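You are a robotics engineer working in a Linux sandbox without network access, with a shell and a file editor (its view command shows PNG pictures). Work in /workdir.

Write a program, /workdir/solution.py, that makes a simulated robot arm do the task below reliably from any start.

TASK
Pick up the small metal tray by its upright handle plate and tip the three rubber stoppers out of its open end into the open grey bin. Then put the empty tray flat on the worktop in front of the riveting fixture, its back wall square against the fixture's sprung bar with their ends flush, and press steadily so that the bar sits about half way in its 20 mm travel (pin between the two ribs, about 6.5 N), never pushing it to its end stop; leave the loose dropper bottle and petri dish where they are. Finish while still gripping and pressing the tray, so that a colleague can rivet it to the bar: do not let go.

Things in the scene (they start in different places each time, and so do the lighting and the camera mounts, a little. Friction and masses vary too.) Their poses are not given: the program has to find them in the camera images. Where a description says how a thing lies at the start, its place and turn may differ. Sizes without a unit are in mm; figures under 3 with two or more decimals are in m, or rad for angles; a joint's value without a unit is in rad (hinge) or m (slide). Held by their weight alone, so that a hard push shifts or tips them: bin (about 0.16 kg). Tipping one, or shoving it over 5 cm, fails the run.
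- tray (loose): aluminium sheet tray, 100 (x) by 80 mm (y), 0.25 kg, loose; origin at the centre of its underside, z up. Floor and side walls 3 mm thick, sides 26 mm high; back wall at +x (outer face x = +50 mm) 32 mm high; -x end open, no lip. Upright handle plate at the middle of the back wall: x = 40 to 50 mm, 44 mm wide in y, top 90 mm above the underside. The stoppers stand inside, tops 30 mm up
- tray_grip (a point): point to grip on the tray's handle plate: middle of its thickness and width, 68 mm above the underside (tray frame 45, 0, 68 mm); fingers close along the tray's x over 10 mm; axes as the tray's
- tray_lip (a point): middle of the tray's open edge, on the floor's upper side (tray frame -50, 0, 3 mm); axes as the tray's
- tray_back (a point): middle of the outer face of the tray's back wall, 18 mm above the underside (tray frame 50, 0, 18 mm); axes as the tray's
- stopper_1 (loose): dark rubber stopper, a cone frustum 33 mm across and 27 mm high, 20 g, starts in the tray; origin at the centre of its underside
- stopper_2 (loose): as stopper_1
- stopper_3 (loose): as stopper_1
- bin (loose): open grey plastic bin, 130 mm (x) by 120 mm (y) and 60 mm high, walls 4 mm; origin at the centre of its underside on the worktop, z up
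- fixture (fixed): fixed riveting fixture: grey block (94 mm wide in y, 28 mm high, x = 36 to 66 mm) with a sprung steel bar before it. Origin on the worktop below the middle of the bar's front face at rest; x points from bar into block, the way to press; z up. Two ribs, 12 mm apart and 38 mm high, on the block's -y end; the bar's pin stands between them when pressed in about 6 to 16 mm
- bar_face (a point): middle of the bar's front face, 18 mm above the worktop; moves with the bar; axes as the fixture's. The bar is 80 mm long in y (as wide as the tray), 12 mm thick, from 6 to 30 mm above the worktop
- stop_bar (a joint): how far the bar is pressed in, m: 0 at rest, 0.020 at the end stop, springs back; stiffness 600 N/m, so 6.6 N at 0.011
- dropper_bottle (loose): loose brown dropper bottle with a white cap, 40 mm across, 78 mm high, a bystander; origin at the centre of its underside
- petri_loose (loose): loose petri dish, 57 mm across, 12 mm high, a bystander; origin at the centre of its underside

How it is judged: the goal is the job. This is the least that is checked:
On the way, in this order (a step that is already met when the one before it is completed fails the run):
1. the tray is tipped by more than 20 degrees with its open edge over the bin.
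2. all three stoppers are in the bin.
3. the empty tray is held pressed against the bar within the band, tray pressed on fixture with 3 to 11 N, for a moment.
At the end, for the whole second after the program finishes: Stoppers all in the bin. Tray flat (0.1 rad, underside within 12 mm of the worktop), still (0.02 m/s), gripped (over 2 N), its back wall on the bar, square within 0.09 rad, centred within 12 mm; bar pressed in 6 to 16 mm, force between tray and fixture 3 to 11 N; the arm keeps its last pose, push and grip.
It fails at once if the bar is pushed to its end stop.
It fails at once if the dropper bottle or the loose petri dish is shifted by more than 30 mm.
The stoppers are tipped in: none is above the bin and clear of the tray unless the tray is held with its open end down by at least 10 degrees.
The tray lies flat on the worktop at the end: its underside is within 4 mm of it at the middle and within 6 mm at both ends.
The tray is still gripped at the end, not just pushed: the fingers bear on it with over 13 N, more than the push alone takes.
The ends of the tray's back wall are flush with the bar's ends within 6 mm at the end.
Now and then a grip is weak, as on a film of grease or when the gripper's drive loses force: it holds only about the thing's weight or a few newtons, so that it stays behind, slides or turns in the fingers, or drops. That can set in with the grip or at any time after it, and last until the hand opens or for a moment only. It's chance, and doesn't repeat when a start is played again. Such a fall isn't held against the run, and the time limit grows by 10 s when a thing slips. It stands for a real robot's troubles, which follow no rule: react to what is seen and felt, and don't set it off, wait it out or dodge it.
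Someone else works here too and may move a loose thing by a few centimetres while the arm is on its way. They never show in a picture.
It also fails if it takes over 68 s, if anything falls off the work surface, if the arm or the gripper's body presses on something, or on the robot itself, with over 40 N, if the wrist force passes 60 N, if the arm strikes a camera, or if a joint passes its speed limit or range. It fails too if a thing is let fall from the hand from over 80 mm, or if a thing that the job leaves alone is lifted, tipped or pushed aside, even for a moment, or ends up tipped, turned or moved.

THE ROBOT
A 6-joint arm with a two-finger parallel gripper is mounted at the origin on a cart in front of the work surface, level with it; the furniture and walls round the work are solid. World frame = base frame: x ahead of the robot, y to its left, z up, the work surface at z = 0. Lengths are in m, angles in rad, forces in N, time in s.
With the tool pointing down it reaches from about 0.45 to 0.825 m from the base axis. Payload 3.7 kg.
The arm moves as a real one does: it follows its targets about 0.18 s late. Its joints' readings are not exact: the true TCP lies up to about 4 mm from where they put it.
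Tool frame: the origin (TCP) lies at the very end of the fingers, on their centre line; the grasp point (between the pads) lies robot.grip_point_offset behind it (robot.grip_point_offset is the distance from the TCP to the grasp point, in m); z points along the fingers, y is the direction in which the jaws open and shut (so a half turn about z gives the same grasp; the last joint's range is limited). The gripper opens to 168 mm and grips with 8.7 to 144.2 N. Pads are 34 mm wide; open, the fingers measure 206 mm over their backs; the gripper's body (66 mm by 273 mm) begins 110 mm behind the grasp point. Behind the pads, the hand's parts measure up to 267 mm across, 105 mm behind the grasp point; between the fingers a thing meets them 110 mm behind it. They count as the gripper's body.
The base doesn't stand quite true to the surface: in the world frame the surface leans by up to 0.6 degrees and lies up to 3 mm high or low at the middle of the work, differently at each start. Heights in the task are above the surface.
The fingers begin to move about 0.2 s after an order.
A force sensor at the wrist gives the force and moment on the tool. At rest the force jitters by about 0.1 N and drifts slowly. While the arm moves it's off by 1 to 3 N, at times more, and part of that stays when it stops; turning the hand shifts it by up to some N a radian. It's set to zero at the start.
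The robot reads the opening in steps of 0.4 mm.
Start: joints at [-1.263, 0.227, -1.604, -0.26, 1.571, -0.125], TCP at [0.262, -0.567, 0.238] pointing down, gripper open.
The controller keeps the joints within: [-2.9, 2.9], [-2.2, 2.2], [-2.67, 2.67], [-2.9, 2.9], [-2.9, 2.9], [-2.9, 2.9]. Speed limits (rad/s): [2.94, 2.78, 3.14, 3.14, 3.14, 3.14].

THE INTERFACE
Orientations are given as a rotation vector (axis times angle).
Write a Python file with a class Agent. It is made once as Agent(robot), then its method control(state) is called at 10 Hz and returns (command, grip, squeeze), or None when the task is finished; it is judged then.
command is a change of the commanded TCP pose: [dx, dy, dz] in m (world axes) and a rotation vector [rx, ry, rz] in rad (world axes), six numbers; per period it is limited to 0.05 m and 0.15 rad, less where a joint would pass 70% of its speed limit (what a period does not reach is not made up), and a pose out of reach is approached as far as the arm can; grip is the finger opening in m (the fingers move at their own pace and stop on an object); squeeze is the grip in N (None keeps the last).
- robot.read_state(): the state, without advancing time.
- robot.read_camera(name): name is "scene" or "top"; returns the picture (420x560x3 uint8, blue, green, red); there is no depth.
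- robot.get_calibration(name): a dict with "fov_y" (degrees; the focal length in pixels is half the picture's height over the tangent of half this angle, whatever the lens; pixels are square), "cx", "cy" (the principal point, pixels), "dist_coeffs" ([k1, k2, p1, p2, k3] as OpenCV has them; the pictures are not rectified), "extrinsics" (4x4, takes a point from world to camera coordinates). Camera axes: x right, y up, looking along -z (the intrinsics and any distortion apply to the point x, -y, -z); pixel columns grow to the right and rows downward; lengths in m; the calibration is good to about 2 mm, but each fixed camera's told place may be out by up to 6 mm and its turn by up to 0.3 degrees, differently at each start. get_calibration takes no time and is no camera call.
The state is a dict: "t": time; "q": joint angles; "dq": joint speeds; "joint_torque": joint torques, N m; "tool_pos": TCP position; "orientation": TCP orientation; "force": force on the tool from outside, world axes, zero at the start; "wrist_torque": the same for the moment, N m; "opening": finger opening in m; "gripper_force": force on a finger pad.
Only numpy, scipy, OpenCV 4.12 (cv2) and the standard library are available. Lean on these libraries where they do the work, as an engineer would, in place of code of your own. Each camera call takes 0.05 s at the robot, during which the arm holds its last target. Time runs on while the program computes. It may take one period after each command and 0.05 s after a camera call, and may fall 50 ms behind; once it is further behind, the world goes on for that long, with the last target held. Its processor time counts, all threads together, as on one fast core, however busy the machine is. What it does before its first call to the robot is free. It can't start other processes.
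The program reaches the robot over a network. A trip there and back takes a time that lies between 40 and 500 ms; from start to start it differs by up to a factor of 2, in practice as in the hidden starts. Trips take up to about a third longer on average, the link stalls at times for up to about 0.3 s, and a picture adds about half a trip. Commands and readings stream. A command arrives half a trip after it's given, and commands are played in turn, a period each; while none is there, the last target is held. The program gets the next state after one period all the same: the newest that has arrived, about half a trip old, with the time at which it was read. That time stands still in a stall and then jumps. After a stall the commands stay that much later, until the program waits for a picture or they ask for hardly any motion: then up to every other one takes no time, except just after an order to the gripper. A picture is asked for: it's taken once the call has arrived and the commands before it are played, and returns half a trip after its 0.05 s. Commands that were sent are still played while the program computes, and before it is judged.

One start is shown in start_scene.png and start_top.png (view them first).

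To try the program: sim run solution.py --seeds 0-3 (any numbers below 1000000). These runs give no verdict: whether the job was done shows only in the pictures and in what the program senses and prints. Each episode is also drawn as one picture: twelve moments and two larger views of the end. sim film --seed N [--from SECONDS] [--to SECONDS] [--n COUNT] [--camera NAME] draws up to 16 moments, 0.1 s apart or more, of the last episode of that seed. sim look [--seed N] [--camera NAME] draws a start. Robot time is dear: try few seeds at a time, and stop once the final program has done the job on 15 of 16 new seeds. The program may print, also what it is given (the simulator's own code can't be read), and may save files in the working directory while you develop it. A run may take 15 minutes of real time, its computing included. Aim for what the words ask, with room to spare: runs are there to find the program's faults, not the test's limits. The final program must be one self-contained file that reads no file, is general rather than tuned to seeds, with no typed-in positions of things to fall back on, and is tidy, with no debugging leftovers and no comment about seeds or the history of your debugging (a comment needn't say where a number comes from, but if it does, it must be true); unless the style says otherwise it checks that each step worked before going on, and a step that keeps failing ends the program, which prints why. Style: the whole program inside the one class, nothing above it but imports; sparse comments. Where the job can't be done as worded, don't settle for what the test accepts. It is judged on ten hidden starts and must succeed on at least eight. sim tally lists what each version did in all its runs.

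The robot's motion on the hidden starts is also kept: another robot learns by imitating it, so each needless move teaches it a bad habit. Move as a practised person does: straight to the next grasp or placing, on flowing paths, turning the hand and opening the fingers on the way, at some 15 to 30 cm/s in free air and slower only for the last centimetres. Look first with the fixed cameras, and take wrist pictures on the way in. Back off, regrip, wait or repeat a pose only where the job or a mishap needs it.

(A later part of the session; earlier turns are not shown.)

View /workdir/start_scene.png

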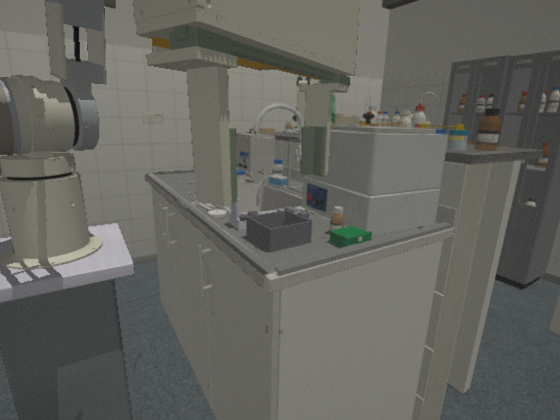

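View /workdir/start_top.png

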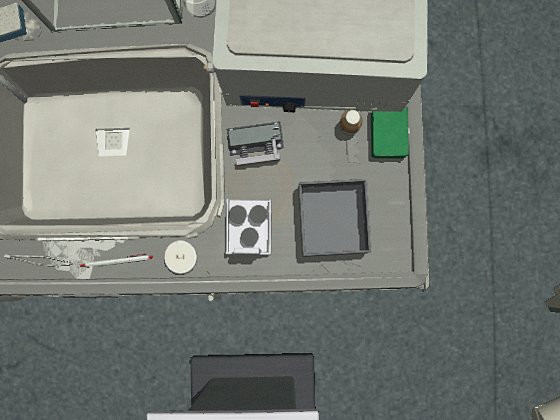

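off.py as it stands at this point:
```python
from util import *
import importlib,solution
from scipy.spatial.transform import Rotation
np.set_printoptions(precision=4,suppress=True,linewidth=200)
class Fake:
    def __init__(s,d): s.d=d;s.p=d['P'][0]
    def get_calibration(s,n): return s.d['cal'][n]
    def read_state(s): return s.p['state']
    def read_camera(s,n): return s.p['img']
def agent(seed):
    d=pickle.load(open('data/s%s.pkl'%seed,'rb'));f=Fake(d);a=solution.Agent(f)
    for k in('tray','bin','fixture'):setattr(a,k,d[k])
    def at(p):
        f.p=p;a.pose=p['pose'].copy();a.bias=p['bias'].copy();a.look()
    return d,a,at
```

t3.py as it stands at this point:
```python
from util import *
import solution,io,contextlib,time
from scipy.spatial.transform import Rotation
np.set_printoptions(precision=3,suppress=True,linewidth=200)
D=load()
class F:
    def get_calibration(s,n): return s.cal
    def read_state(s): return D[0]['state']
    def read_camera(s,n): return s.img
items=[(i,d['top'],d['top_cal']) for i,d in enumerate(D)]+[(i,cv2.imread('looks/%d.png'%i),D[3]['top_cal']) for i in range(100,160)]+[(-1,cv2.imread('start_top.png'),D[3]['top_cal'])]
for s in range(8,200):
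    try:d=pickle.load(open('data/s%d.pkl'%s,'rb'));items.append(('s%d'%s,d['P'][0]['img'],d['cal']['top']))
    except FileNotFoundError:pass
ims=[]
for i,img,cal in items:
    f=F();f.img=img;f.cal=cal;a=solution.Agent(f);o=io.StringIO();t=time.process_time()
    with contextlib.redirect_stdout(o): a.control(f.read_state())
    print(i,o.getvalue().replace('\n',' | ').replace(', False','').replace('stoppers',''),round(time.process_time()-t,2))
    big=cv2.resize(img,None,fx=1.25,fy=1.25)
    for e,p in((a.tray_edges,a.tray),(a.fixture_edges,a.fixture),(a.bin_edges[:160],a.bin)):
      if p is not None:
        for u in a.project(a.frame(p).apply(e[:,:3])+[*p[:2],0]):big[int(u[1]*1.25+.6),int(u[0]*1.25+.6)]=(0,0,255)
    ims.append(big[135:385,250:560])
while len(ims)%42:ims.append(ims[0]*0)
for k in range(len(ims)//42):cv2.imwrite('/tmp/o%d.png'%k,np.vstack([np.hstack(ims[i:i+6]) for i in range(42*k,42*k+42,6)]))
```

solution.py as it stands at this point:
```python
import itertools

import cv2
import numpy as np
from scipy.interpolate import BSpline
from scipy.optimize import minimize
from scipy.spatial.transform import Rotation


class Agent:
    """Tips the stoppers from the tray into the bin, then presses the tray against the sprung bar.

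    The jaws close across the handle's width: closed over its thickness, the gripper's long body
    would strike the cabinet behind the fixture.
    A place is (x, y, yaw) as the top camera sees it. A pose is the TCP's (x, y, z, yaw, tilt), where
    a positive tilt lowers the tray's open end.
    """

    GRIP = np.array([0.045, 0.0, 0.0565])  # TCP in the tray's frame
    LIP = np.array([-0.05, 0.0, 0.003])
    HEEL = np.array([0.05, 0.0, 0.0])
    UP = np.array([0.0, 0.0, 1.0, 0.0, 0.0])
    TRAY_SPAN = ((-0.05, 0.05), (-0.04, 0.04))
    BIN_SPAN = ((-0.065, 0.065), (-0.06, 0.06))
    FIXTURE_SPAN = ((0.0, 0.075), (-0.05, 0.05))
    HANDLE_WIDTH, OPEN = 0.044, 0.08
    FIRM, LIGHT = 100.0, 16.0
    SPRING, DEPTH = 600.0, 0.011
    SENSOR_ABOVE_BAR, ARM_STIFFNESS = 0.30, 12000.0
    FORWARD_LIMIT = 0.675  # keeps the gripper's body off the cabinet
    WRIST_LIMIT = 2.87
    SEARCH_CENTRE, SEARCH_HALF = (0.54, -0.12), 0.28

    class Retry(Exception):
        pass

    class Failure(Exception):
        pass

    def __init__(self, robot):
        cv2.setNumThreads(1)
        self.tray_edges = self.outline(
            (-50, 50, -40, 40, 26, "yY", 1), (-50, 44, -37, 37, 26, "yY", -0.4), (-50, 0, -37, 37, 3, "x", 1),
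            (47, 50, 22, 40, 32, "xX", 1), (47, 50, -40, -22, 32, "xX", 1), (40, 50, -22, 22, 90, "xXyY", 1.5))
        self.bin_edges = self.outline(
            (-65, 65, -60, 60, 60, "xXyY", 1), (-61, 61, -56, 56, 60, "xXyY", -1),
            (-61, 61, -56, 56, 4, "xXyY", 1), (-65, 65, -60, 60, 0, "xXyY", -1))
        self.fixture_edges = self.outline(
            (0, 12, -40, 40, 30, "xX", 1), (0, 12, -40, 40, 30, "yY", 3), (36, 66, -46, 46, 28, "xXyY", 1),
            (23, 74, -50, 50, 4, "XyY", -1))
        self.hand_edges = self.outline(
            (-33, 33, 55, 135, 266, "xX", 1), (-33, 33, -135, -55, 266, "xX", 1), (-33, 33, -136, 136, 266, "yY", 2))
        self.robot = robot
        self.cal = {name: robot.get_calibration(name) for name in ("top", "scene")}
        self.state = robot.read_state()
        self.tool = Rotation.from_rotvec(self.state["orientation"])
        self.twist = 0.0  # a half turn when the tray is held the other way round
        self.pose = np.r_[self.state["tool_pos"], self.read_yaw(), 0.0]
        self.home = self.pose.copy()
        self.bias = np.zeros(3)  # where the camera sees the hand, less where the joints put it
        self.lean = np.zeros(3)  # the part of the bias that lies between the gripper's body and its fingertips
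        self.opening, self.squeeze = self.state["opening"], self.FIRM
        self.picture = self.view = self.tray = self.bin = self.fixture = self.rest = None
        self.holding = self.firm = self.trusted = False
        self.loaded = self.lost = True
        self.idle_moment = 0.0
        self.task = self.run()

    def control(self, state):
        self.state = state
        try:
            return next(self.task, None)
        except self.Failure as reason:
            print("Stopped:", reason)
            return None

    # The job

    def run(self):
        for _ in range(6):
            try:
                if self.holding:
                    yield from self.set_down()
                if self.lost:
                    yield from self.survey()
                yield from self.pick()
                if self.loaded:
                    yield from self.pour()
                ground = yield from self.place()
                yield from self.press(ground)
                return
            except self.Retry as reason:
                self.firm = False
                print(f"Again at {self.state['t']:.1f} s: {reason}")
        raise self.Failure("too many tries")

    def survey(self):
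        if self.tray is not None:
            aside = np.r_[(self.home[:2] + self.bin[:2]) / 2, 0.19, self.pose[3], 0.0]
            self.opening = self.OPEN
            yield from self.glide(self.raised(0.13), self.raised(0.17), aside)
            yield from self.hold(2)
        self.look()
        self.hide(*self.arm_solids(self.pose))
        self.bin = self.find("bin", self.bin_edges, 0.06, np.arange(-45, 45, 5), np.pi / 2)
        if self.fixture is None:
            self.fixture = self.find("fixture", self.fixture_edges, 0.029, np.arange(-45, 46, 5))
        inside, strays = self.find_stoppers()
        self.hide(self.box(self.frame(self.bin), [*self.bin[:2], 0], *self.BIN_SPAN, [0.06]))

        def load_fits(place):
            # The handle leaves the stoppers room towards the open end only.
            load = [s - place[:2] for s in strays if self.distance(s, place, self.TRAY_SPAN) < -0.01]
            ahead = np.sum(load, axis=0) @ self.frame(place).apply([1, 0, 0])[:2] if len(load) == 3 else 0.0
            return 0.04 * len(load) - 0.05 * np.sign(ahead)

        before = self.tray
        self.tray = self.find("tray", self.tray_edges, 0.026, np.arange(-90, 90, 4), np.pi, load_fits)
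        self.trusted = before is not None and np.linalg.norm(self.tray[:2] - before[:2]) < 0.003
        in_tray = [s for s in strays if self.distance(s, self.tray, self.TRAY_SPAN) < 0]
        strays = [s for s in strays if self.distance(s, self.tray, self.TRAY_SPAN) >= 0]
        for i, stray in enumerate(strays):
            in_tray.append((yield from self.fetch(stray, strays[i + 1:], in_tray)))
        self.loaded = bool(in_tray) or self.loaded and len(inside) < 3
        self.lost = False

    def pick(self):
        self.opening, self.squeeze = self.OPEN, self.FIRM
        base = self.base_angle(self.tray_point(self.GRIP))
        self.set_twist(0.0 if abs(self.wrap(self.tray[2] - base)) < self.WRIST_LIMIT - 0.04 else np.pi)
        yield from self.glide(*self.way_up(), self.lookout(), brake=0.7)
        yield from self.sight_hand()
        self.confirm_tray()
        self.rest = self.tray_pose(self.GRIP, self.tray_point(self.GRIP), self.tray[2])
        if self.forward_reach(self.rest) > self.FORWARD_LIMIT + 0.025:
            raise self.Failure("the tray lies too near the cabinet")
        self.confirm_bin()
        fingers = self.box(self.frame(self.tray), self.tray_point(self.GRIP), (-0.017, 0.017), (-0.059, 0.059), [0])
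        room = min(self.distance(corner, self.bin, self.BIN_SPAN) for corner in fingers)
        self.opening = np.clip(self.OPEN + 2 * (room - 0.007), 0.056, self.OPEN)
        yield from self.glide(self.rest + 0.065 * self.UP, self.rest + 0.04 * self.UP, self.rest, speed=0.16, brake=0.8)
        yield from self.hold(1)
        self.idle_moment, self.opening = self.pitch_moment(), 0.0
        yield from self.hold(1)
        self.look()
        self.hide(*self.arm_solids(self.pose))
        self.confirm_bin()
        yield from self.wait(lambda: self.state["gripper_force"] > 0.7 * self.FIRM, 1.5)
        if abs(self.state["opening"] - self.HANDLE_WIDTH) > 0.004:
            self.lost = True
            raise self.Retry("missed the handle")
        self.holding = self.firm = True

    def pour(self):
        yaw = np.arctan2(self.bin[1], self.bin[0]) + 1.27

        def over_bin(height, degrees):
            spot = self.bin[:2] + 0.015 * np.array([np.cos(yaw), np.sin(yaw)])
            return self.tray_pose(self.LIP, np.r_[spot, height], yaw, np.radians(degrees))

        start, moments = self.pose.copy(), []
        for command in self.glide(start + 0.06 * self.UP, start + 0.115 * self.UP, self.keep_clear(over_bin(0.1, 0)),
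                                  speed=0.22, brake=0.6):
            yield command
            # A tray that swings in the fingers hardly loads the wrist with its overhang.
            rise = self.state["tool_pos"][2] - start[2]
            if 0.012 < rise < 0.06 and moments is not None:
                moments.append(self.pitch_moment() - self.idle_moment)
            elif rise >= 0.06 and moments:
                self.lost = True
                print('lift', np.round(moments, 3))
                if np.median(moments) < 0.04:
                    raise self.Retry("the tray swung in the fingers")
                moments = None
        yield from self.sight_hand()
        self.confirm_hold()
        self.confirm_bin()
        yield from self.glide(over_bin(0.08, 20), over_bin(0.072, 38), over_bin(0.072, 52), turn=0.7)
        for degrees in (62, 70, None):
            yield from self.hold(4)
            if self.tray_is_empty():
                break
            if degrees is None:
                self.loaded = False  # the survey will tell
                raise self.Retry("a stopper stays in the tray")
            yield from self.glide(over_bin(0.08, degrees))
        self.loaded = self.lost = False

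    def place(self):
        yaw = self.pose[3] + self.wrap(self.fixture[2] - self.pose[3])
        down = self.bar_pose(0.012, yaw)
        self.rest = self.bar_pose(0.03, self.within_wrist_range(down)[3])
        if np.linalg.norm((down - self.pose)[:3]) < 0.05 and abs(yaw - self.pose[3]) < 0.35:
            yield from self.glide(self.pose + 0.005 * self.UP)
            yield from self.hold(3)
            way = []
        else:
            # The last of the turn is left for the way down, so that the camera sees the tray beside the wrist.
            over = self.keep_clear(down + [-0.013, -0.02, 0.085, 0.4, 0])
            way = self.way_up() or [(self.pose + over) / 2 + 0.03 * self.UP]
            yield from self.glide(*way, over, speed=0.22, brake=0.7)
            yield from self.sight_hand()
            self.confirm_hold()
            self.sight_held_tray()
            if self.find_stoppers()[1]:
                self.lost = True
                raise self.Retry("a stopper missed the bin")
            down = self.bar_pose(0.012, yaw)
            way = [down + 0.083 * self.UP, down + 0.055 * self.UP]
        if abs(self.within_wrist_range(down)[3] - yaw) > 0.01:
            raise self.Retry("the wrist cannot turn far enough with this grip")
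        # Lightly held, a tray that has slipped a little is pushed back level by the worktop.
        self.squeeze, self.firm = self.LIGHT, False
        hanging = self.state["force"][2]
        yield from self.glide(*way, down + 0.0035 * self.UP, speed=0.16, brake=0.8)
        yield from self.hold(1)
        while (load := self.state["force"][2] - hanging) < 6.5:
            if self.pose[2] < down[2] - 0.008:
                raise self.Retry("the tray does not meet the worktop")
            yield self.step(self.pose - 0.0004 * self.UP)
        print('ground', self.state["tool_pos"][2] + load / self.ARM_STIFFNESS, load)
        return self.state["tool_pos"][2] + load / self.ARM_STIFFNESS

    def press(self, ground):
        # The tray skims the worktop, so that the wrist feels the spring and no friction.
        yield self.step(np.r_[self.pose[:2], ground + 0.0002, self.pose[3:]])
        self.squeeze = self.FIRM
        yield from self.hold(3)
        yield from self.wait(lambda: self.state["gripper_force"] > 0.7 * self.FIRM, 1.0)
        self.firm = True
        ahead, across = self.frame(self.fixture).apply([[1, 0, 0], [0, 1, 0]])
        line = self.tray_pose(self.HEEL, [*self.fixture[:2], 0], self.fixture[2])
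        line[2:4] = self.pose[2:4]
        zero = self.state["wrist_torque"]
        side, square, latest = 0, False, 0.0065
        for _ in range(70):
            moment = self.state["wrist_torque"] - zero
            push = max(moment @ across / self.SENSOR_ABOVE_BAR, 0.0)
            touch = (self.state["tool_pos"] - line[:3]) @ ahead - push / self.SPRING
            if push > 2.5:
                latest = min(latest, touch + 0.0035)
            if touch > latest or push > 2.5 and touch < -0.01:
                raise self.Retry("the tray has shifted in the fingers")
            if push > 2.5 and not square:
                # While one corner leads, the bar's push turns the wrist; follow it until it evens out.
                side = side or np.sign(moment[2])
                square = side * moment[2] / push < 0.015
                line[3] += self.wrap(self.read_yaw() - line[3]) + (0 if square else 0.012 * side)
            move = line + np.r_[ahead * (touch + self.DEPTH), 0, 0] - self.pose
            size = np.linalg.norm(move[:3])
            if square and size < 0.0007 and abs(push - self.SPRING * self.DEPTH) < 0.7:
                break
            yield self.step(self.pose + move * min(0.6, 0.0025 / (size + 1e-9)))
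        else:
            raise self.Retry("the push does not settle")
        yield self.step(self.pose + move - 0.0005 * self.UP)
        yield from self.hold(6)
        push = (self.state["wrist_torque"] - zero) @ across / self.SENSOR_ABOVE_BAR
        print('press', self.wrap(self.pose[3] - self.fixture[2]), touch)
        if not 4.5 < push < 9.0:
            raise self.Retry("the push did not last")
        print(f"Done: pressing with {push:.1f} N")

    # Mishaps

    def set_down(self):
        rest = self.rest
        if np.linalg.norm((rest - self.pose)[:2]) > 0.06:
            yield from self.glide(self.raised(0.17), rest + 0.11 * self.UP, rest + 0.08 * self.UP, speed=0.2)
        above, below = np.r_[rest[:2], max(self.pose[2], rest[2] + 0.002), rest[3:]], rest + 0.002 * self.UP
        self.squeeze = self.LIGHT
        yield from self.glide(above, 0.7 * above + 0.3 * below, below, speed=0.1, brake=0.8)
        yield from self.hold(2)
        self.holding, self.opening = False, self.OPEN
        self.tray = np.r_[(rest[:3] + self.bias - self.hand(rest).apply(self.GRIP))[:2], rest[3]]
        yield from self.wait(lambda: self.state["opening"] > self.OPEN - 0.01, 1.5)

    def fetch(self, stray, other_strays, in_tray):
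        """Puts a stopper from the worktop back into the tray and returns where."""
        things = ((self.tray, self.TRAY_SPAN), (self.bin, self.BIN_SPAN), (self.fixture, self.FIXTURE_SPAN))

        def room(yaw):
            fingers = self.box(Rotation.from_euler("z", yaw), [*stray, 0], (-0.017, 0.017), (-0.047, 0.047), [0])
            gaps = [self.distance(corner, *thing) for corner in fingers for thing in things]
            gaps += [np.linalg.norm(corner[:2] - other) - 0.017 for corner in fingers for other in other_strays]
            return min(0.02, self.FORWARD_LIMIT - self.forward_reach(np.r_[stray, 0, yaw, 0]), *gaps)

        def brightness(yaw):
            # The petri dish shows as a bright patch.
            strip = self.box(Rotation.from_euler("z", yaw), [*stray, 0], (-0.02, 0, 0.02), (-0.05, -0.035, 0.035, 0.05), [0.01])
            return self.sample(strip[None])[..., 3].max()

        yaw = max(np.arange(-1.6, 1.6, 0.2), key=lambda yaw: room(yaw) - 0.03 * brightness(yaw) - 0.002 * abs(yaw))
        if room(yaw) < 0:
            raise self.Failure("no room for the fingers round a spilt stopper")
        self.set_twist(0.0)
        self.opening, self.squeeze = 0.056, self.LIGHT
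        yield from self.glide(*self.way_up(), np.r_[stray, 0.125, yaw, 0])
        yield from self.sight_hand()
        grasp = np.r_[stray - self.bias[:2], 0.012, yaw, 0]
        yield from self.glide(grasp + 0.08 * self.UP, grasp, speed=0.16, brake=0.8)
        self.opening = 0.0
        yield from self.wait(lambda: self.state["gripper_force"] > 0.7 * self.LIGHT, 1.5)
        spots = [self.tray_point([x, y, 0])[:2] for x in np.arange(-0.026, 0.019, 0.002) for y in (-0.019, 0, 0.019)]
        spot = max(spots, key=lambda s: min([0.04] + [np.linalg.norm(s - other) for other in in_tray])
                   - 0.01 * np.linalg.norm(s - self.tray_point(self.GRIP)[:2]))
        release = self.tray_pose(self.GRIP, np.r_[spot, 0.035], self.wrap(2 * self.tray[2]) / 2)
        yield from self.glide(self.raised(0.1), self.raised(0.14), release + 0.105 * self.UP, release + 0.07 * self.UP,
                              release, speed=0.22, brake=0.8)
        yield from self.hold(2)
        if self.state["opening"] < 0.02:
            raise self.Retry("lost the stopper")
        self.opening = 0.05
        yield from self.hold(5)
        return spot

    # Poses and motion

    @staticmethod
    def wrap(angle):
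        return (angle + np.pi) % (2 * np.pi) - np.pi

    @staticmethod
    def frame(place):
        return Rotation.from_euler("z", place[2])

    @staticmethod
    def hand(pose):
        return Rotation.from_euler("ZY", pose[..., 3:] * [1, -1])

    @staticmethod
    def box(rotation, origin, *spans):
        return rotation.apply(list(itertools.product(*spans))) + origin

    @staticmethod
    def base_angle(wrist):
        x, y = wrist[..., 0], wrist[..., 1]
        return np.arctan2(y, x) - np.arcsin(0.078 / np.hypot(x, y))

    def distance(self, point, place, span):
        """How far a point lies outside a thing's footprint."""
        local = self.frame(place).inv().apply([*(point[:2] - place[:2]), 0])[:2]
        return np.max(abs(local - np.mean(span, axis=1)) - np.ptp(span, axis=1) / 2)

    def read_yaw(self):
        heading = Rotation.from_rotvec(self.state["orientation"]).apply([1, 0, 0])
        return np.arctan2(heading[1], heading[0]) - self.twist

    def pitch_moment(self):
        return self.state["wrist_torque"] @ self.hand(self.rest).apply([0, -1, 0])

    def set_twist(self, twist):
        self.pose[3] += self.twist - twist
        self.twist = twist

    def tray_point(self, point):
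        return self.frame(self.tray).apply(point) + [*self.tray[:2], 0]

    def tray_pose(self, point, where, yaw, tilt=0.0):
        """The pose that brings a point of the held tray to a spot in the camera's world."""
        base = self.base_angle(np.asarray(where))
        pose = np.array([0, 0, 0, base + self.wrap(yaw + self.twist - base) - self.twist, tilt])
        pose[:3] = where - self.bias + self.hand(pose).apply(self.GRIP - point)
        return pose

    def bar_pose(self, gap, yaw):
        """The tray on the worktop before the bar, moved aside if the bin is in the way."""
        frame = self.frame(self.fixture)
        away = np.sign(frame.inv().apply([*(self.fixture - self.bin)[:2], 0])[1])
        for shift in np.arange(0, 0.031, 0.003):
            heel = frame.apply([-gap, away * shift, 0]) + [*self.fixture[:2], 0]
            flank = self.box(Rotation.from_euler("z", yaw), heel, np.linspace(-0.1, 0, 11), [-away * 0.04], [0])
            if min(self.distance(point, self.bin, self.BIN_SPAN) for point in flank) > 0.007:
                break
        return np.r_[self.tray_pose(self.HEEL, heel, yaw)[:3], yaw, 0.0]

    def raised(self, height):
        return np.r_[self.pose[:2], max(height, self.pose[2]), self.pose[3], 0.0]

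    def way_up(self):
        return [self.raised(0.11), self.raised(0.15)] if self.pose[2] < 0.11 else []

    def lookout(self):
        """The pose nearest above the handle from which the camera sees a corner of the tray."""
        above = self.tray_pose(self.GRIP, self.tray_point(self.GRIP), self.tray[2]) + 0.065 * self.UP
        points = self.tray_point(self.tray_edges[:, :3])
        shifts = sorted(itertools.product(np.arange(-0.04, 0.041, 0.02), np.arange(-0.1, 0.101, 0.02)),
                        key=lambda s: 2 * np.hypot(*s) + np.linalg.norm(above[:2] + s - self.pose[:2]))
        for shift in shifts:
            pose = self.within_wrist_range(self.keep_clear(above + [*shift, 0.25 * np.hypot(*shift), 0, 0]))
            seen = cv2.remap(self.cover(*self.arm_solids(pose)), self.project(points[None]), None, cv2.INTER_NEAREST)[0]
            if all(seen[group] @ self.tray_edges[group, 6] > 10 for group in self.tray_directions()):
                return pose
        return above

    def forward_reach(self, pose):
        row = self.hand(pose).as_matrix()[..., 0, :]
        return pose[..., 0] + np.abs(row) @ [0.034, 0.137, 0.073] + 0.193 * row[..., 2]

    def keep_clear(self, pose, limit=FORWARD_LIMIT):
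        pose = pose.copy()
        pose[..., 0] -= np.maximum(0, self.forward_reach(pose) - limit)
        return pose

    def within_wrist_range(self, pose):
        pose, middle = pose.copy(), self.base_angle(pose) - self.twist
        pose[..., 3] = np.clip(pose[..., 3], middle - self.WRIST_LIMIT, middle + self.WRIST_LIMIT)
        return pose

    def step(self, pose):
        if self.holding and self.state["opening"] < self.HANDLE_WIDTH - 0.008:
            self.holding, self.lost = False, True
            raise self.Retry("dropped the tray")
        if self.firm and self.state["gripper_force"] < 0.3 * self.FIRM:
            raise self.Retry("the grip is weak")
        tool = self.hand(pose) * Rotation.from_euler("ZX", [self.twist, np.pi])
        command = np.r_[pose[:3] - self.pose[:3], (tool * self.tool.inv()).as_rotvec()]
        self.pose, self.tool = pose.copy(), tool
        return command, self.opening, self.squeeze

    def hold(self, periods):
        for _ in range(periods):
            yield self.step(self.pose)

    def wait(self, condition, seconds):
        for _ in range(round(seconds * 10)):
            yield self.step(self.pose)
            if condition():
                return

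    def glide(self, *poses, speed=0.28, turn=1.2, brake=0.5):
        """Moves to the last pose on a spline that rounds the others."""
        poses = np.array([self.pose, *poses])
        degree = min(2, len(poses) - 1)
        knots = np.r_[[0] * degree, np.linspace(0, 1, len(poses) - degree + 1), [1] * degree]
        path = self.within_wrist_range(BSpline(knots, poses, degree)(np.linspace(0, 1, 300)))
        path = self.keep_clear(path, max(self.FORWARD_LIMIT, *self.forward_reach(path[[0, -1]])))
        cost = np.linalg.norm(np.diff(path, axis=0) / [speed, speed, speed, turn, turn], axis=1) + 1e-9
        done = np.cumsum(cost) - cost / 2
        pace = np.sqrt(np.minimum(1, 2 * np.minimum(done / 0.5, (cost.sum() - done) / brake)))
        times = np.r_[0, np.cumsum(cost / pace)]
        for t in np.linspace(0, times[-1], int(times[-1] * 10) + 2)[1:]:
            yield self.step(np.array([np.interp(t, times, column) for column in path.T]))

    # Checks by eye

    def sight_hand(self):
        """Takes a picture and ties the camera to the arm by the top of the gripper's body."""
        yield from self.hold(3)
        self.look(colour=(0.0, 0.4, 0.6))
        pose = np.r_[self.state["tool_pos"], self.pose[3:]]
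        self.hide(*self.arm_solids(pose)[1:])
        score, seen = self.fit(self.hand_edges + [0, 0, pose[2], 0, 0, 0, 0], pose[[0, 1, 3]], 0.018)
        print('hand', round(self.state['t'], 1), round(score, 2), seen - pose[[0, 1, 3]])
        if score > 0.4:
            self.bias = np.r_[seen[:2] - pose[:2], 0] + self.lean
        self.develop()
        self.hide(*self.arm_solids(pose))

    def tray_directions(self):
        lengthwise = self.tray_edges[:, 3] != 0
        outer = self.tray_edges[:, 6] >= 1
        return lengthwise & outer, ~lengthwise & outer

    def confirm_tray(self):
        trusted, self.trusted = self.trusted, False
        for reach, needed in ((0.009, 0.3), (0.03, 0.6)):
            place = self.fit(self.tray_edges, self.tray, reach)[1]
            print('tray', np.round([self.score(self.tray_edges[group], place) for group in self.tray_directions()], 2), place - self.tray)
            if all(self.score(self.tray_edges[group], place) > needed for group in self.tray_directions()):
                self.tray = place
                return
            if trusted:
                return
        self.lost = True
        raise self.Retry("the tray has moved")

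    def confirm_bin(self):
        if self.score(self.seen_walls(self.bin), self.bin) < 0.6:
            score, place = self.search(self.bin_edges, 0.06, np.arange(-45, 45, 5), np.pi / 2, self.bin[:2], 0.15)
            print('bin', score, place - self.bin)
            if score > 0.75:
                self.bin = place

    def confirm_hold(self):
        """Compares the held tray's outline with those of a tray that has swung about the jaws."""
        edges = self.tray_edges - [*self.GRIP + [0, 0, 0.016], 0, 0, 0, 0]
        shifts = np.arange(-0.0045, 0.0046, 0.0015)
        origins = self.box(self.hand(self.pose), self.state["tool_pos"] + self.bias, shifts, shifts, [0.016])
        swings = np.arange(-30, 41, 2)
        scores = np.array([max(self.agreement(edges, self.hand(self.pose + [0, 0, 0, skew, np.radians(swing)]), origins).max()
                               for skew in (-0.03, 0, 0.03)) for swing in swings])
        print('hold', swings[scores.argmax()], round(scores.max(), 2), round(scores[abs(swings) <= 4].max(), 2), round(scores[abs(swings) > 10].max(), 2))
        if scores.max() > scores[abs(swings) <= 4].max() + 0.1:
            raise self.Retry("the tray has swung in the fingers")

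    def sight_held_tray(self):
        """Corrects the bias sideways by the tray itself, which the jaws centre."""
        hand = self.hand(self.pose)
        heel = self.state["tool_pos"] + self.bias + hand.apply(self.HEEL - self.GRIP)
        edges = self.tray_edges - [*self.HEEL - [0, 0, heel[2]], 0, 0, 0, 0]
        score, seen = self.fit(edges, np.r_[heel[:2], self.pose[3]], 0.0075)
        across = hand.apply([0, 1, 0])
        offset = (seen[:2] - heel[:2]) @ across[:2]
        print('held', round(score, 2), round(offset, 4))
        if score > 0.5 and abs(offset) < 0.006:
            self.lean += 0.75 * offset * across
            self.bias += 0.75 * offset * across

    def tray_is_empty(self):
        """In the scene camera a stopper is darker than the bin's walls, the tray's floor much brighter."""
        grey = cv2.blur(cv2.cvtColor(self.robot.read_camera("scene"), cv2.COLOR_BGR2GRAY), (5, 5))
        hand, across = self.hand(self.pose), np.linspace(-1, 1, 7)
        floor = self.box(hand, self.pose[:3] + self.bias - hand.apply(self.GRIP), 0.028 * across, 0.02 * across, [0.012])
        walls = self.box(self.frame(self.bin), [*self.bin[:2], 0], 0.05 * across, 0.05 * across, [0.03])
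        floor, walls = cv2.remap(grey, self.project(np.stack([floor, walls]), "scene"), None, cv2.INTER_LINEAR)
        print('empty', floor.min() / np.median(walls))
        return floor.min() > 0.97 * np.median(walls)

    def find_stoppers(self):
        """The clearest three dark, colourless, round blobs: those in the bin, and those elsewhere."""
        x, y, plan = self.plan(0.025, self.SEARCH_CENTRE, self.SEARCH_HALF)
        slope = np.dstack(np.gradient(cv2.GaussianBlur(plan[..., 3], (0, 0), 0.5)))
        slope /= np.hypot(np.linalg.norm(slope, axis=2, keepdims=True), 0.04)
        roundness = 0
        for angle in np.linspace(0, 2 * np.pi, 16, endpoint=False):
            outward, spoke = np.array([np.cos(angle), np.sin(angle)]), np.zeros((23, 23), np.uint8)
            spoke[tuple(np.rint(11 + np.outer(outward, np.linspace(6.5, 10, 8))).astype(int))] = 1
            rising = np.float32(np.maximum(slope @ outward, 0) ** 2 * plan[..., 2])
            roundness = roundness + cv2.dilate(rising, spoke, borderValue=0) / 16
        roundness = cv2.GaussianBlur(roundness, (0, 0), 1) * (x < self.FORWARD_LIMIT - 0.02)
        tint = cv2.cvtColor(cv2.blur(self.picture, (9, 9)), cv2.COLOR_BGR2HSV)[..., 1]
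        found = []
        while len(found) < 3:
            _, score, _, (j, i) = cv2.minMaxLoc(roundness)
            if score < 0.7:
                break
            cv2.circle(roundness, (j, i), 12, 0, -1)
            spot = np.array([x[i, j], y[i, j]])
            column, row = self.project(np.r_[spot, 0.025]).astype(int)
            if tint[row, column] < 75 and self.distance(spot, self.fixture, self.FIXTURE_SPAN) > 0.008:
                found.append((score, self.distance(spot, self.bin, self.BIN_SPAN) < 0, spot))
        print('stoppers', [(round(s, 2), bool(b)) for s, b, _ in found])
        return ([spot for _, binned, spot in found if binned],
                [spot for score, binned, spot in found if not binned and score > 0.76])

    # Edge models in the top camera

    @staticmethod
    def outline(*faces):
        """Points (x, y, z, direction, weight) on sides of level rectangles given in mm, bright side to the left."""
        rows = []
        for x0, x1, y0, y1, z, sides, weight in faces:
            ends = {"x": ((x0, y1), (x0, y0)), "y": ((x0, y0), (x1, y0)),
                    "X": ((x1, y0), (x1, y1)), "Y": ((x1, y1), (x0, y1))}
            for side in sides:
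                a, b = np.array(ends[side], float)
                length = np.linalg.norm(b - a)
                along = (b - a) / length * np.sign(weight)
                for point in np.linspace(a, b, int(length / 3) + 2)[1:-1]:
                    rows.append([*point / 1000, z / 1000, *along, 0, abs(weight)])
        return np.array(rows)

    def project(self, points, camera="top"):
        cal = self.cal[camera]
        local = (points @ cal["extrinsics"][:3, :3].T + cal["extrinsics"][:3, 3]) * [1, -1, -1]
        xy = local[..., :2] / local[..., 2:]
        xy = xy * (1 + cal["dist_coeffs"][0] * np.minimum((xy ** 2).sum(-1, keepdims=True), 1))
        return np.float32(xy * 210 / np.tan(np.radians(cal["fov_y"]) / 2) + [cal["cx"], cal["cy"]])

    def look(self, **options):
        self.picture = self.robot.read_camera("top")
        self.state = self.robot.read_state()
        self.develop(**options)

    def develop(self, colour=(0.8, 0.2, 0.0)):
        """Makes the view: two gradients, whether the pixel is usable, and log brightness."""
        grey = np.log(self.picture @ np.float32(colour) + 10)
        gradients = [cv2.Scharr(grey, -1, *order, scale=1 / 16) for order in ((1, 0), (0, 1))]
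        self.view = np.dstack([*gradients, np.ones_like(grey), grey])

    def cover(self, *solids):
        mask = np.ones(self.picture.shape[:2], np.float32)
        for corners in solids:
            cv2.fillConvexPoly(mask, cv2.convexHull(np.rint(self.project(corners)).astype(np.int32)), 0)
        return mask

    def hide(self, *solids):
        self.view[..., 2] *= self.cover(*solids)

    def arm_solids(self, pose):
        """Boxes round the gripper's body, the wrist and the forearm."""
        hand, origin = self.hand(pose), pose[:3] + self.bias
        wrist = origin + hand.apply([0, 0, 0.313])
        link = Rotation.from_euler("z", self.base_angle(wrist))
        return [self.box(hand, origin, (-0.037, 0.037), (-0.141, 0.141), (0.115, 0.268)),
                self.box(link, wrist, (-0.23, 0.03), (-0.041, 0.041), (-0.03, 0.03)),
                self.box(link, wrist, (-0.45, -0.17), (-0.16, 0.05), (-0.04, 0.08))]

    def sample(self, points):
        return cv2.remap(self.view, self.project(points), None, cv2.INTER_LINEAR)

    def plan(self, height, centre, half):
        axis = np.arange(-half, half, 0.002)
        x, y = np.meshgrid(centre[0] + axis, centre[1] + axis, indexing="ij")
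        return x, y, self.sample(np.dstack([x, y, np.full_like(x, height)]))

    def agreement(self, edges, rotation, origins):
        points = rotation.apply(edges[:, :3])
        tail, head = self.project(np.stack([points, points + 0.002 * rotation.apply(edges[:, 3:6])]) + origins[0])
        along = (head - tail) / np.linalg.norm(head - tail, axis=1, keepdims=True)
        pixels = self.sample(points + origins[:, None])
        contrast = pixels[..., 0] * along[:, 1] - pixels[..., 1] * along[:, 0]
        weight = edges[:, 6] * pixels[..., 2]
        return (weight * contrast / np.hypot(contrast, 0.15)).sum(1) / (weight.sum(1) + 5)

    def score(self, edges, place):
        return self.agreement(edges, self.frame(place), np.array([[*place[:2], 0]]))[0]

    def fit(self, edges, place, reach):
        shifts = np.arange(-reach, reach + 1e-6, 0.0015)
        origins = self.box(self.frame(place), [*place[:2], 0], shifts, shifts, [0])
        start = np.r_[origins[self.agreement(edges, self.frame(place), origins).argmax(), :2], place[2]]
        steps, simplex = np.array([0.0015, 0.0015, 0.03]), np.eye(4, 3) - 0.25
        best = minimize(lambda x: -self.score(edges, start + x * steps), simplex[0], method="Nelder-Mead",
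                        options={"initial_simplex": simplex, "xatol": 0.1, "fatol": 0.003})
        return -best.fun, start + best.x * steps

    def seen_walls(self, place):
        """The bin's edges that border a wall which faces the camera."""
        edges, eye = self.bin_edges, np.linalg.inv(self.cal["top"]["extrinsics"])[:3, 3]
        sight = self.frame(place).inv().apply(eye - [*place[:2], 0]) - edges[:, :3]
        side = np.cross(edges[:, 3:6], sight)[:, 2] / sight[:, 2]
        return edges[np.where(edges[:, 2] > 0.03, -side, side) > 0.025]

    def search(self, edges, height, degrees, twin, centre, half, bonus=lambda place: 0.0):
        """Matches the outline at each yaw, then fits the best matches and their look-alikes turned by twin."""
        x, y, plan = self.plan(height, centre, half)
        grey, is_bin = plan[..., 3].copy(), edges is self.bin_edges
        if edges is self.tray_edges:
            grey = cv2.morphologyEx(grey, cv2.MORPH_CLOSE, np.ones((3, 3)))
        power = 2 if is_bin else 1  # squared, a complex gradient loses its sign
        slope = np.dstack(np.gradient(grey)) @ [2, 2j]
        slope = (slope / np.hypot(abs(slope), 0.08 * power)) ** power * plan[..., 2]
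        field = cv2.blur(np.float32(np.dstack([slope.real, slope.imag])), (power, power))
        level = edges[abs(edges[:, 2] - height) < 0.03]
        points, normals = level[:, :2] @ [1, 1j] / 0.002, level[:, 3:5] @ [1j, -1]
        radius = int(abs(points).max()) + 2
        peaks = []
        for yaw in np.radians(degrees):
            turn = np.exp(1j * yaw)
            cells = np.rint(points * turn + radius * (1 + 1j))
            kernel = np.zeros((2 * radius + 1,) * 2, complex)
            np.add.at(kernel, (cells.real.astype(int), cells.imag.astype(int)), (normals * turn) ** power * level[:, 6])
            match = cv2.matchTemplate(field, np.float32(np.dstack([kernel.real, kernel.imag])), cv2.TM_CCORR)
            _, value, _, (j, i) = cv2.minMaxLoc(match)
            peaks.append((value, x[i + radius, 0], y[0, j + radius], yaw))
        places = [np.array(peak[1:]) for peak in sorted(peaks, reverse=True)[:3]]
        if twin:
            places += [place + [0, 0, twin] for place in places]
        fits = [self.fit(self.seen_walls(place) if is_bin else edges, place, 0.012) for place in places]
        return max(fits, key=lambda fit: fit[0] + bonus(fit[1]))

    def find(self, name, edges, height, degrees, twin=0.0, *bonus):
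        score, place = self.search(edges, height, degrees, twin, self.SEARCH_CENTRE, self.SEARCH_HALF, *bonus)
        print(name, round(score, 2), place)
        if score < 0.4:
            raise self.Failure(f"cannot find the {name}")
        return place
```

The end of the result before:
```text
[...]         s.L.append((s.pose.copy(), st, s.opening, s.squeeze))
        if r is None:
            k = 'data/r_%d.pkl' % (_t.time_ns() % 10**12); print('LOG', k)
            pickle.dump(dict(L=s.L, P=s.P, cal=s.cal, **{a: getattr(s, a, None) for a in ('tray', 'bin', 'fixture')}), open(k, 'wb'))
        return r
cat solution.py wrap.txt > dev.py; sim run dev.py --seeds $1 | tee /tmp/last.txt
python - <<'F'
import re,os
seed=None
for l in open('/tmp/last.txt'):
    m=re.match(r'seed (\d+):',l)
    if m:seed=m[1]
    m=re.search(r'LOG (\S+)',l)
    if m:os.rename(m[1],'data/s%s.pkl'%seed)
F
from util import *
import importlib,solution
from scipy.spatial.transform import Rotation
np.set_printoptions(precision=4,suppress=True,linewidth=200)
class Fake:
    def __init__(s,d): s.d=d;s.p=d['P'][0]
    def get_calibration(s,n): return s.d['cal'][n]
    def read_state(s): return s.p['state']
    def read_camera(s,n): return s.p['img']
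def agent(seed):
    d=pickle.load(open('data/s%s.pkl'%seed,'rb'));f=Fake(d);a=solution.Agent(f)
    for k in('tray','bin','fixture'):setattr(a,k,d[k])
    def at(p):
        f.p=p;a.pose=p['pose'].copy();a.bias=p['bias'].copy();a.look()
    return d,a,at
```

```bash
cd /workdir && cat > t5.py <<'E'
from off import *
import glob,re,io,contextlib
for f in sorted(glob.glob('data/s*.pkl')):
    m=re.match(r'data/s(\d+).pkl',f)
    if not m: continue
    try: d,a,at=agent(m[1])
    except Exception as e: continue
    for p in d['P']:
        if p.get('where')!='place': continue
        at(p)
        with contextlib.redirect_stdout(io.StringIO()):
            a.lean=np.zeros(3)
            a.hold=lambda n: iter(())
            list(a.sight_hand())
        hand=a.hand(a.pose); heel=a.state['tool_pos']+a.bias+hand.apply(a.HEEL-a.GRIP)
        across=hand.apply([0,1,0]); out=[]
        for extra in (None,[(-50,44,-37,37,3,'yY',0.5)],[(-50,44,-37,37,3,'yY',1)]):
            E=a.tray_edges if extra is None else np.vstack([a.tray_edges,a.outline(*extra)])
            edges=E-[*a.HEEL-[0,0,heel[2]],0,0,0,0]
            sc,seen=a.fit(edges,np.r_[heel[:2],a.pose[3]],.0075)
            out.append('%.2f %5.1f'%(sc,1e3*(seen[:2]-heel[:2])@across[:2]))
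        print(m[1],' | '.join(out))
E
python t5.py
```

```text
0 0.70  -0.9 | 0.69  -0.9 | 0.69  -0.7
0 0.11   9.9 | 0.10  11.0 | 0.11  14.6
0 0.59  -2.5 | 0.55  -2.0 | 0.54  -1.8
1 0.83   0.2 | 0.57   5.8 | 0.58   6.0
1 0.15   7.1 | 0.19  11.4 | 0.23   8.4
1 0.66   1.1 | 0.53   2.0 | 0.43  -2.0
10 0.85   0.3 | 0.53   2.1 | 0.41  -5.0
10 0.15  -3.2 | 0.13  -3.1 | 0.12  -3.2
10 0.84   0.8 | 0.73  -0.3 | 0.73  -0.4
11 0.59  -1.4 | 0.48  -0.9 | 0.42  -0.4
12 0.85  -0.4 | 0.82   0.5 | 0.82   0.6
12 0.42   1.9 | 0.36   2.0 | 0.37  -6.6
12 0.70   0.2 | 0.39   4.0 | 0.31   2.9
13 0.83  -3.0 | 0.84  -1.9 | 0.85  -2.7
134 0.85  -1.9 | 0.82  -2.0 | 0.82  -1.7
14 0.87  -2.2 | 0.89  -2.1 | 0.90  -2.1
15 0.78  -0.3 | 0.60   0.9 | 0.55   5.9
16 0.88  -2.7 | 0.88  -2.5 | 0.88  -2.4
17 0.83  -0.7 | 0.79  -0.5 | 0.78  -0.6
18 0.86   0.1 | 0.86   0.2 | 0.87   0.2
19 0.84  -0.3 | 0.59  -0.3 | 0.53   4.2
2 0.77  -0.5 | 0.67   0.3 | 0.64  -0.0
2 0.17  -1.4 | 0.14  -1.7 | 0.13  -2.8
2 0.69   1.3 | 0.61  -1.8 | 0.71   0.6
20 0.84  -2.2 | 0.83  -2.2 | 0.82  -1.6
21 0.82  -2.0 | 0.74  -0.7 | 0.71  -0.4
22 0.89  -2.2 | 0.89  -1.3 | 0.89  -1.7
23 0.86  -4.3 | 0.87  -3.6 | 0.88  -4.1
24 0.81  -0.4 | 0.74  -0.4 | 0.72  -0.4
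25 0.86  -3.2 | 0.82  -0.4 | 0.79  -1.7
26 0.54   0.3 | 0.45   1.0 | 0.49  -1.8
27 0.88  -3.0 | 0.67  -1.7 | 0.58   4.4
28 0.72  -0.7 | 0.74  -2.4 | 0.74  -2.4
29 0.81  -1.0 | 0.77  -0.7 | 0.77  -0.5
3 0.73   3.2 | 0.61   3.9 | 0.73  -1.7
3 0.12  -7.6 | 0.13 -12.2 | 0.16 -16.1
3 0.58   2.1 | 0.55  -2.1 | 0.59  -2.0
30 0.88  -2.2 | 0.86  -1.1 | 0.85  -1.0
31 0.80  -1.4 | 0.68  -0.8 | 0.62  -1.1
32 0.54   0.1 | 0.33   8.2 | 0.55   1.7
33 0.85   0.6 | 0.55   1.7 | 0.35   3.0
34 0.54  -2.2 | 0.36  -1.9 | 0.32   4.6
35 0.87  -2.8 | 0.88  -2.8 | 0.89  -2.9
36 0.87  -1.1 | 0.88  -1.5 | 0.89  -1.8
37 0.83  -1.3 | 0.82  -0.8 | 0.83  -0.7
38 0.71  -2.3 | 0.70  -2.2 | 0.70  -2.0
39 0.87  -2.7 | 0.87  -2.4 | 0.88  -2.4
4 0.76  -2.4 | 0.68  -2.1 | 0.66  -0.1
4 0.18  -1.6 | 0.16  -0.5 | 0.15   0.2
4 0.49   2.0 | 0.55  -0.8 | 0.61  -1.1
40 0.84  -3.8 | 0.66  -2.9 | 0.51   1.2
41 0.85  -0.2 | 0.85  -0.4 | 0.86  -0.3
42 0.72   3.7 | 0.58   4.0 | 0.63  -1.7
43 0.85  -1.1 | 0.86  -0.5 | 0.87  -0.3
5 0.84  -0.7 | 0.66  -0.0 | 0.53   5.8
5 0.20  -1.7 | 0.20   8.6 | 0.25   8.9
5 0.83  -0.4 | 0.57  -1.6 | 0.56   4.5
6 0.83  -2.8 | 0.77  -2.8 | 0.76  -2.6
7 0.86  -0.4 | 0.85   0.5 | 0.84   0.6
7 0.46  -4.9 | 0.44  -5.3 | 0.42  -5.9
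7 0.79   0.3 | 0.51   7.1 | 0.53   4.1
8 0.88  -0.6 | 0.84   0.7 | 0.83   0.7
8 0.16   1.1 | 0.14  -7.9 | 0.15  -7.5
8 0.84  -0.7 | 0.51   0.7 | 0.50   7.1
9 0.86  -2.8 | 0.88  -2.0 | 0.89  -1.6
9 0.42 -11.3 | 0.33 -10.8 | 0.27 -10.8
9 0.78  -0.2 | 0.71   1.0 | 0.76  -1.2
```

```bash
cd /workdir && sed -i 's/np.median(moments) < 0.04/np.median(moments) < 0.03/; s/if score > 0.5 and abs(offset) < 0.006/if score > 0.76 and abs(offset) < 0.006/' solution.py && python - <<'E'
s=open('solution.py').read()
s=s.replace('''            strip = self.box(Rotation.from_euler("z", yaw), [*stray, 0], (-0.02, 0, 0.02), (-0.05, -0.035, 0.035, 0.05), [0.01])
''','''            strip = self.box(Rotation.from_euler("z", yaw), [*stray, 0.01],
                             (-0.02, 0, 0.02), (-0.05, -0.035, 0.035, 0.05), [0])
''')
s=s.replace('''        scores = np.array([max(self.agreement(edges, self.hand(self.pose + [0, 0, 0, skew, np.radians(swing)]), origins).max()
                               for skew in (-0.03, 0, 0.03)) for swing in swings])
''','''        scores = np.array([max(self.agreement(edges, self.hand(self.pose + [0, 0, 0, skew, swing]), origins).max()
                               for skew in (-0.03, 0, 0.03)) for swing in np.radians(swings)])
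''')
open('debug_solution.py','w').write(s)
import re
s=''.join(l for l in s.splitlines(True) if not re.match(r"\s*print\(('|name,)",l))
open('solution.py','w').write(s)
E
grep -n "print" solution.py; awk 'length>120{print FILENAME": "FNR" "length}' solution.py; python -m pyflakes solution.py 2>&1 | head; python -c "import solution"; sim run solution.py --seeds 200-207
```

```text
74:            print("Stopped:", reason)
94:                print(f"Again at {self.state['t']:.1f} s: {reason}")
259:        print(f"Done: pressing with {push:.1f} N")
339:        """How far a point lies outside a thing's footprint."""
solution.py: 507 121
seed 200: ran (20.47 s, 0.76 s of it while the program computed)
  peaks (forces smoothed over 0.04 s; joint_speed as a share of its limit): {'wrist_N': 15.32, 'joint_speed': 0.36}
  printed:
    Done: pressing with 6.3 N
seed 201: ran (25.17 s, 0.8 s of it while the program computed)
  peaks (forces smoothed over 0.04 s; joint_speed as a share of its limit): {'wrist_N': 17.32, 'joint_speed': 0.35}
  printed:
    Again at 6.0 s: the grip is weak
    Done: pressing with 6.4 N
seed 202: ran (22.58 s, 0.73 s of it while the program computed)
  peaks (forces smoothed over 0.04 s; joint_speed as a share of its limit): {'wrist_N': 9.51, 'joint_speed': 0.38}
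  printed:
    Done: pressing with 6.2 N
seed 203: ran (20.32 s, 0.87 s of it while the program computed)
  peaks (forces smoothed over 0.04 s; joint_speed as a share of its limit): {'wrist_N': 10.29, 'joint_speed': 0.34}; upsets: ['bin was moved 23 mm at 2.4 s']
  printed:
    Done: pressing with 6.4 N
seed 204: ran (20.92 s, 0.75 s of it while the program computed)
  peaks (forces smoothed over 0.04 s; joint_speed as a share of its limit): {'wrist_N': 12.98, 'joint_speed': 0.45}
  printed:
    Done: pressing with 6.3 N
seed 205: ran (22.02 s, 0.88 s of it while the program computed)
  peaks (forces smoothed over 0.04 s; joint_speed as a share of its limit): {'wrist_N': 10.81, 'joint_speed': 0.4}; upsets: ['bin was moved 21 mm at 2.9 s']
  printed:
    Done: pressing with 6.2 N
seed 206: ran (20.82 s, 0.88 s of it while the program computed)
  peaks (forces smoothed over 0.04 s; joint_speed as a share of its limit): {'wrist_N': 11.59, 'joint_speed': 0.37}; upsets: ['bin was moved 22 mm at 8.3 s']
  printed:
    Done: pressing with 6.3 N
seed 207: ran (20.45 s, 0.91 s of it while the program computed)
  peaks (forces smoothed over 0.04 s; joint_speed as a share of its limit): {'wrist_N': 9.82, 'joint_speed': 0.38}; upsets: ['bin was moved 16 mm at 2.0 s']
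  printed:
    Done: pressing with 6.3 N
seed 200 drawn, picture: /workdir/pics/film_67_200.png
seed 201 drawn, picture: /workdir/pics/film_67_201.png
seed 202 drawn, picture: /workdir/pics/film_67_202.png
seed 203 drawn, picture: /workdir/pics/film_67_203.png
seed 204 drawn, picture: /workdir/pics/film_67_204.png
seed 205 drawn, picture: /workdir/pics/film_67_205.png
seed 206 drawn, picture: /workdir/pics/film_67_206.png
seed 207 drawn, picture: /workdir/pics/film_67_207.png
8 run
```

View /workdir/pics/film_67_206.png

```bash
cd /workdir && python -c "
import cv2;print(cv2.imread('pics/film_67_206.png').shape)"; sed -n 507p solution.py
```

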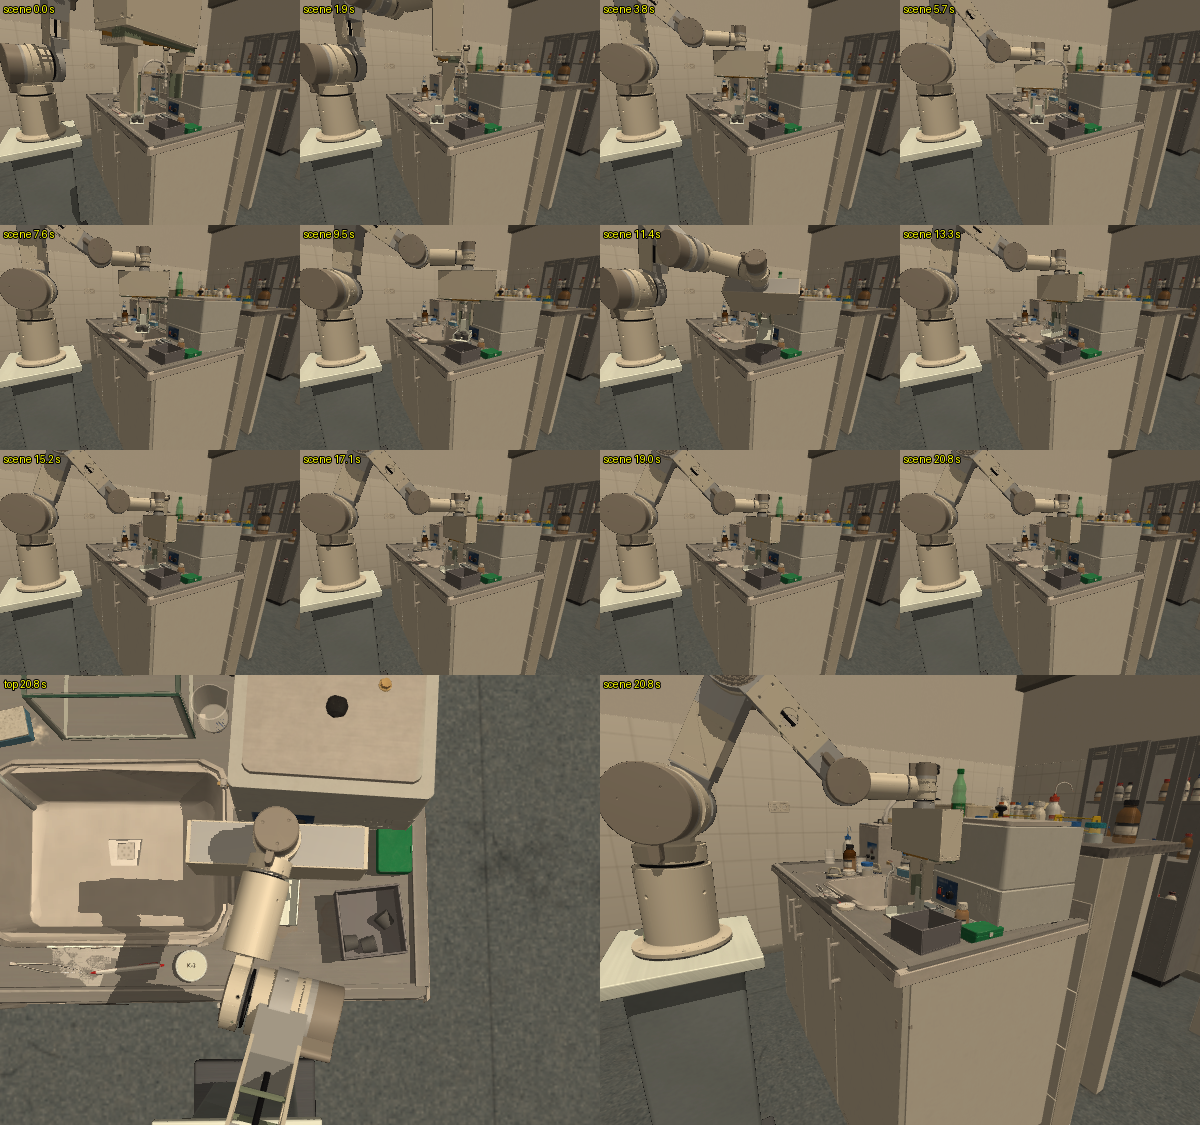

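```text
(1125, 1200, 3)
        floor = self.box(hand, self.pose[:3] + self.bias - hand.apply(self.GRIP), 0.028 * across, 0.02 * across, [0.012])
```

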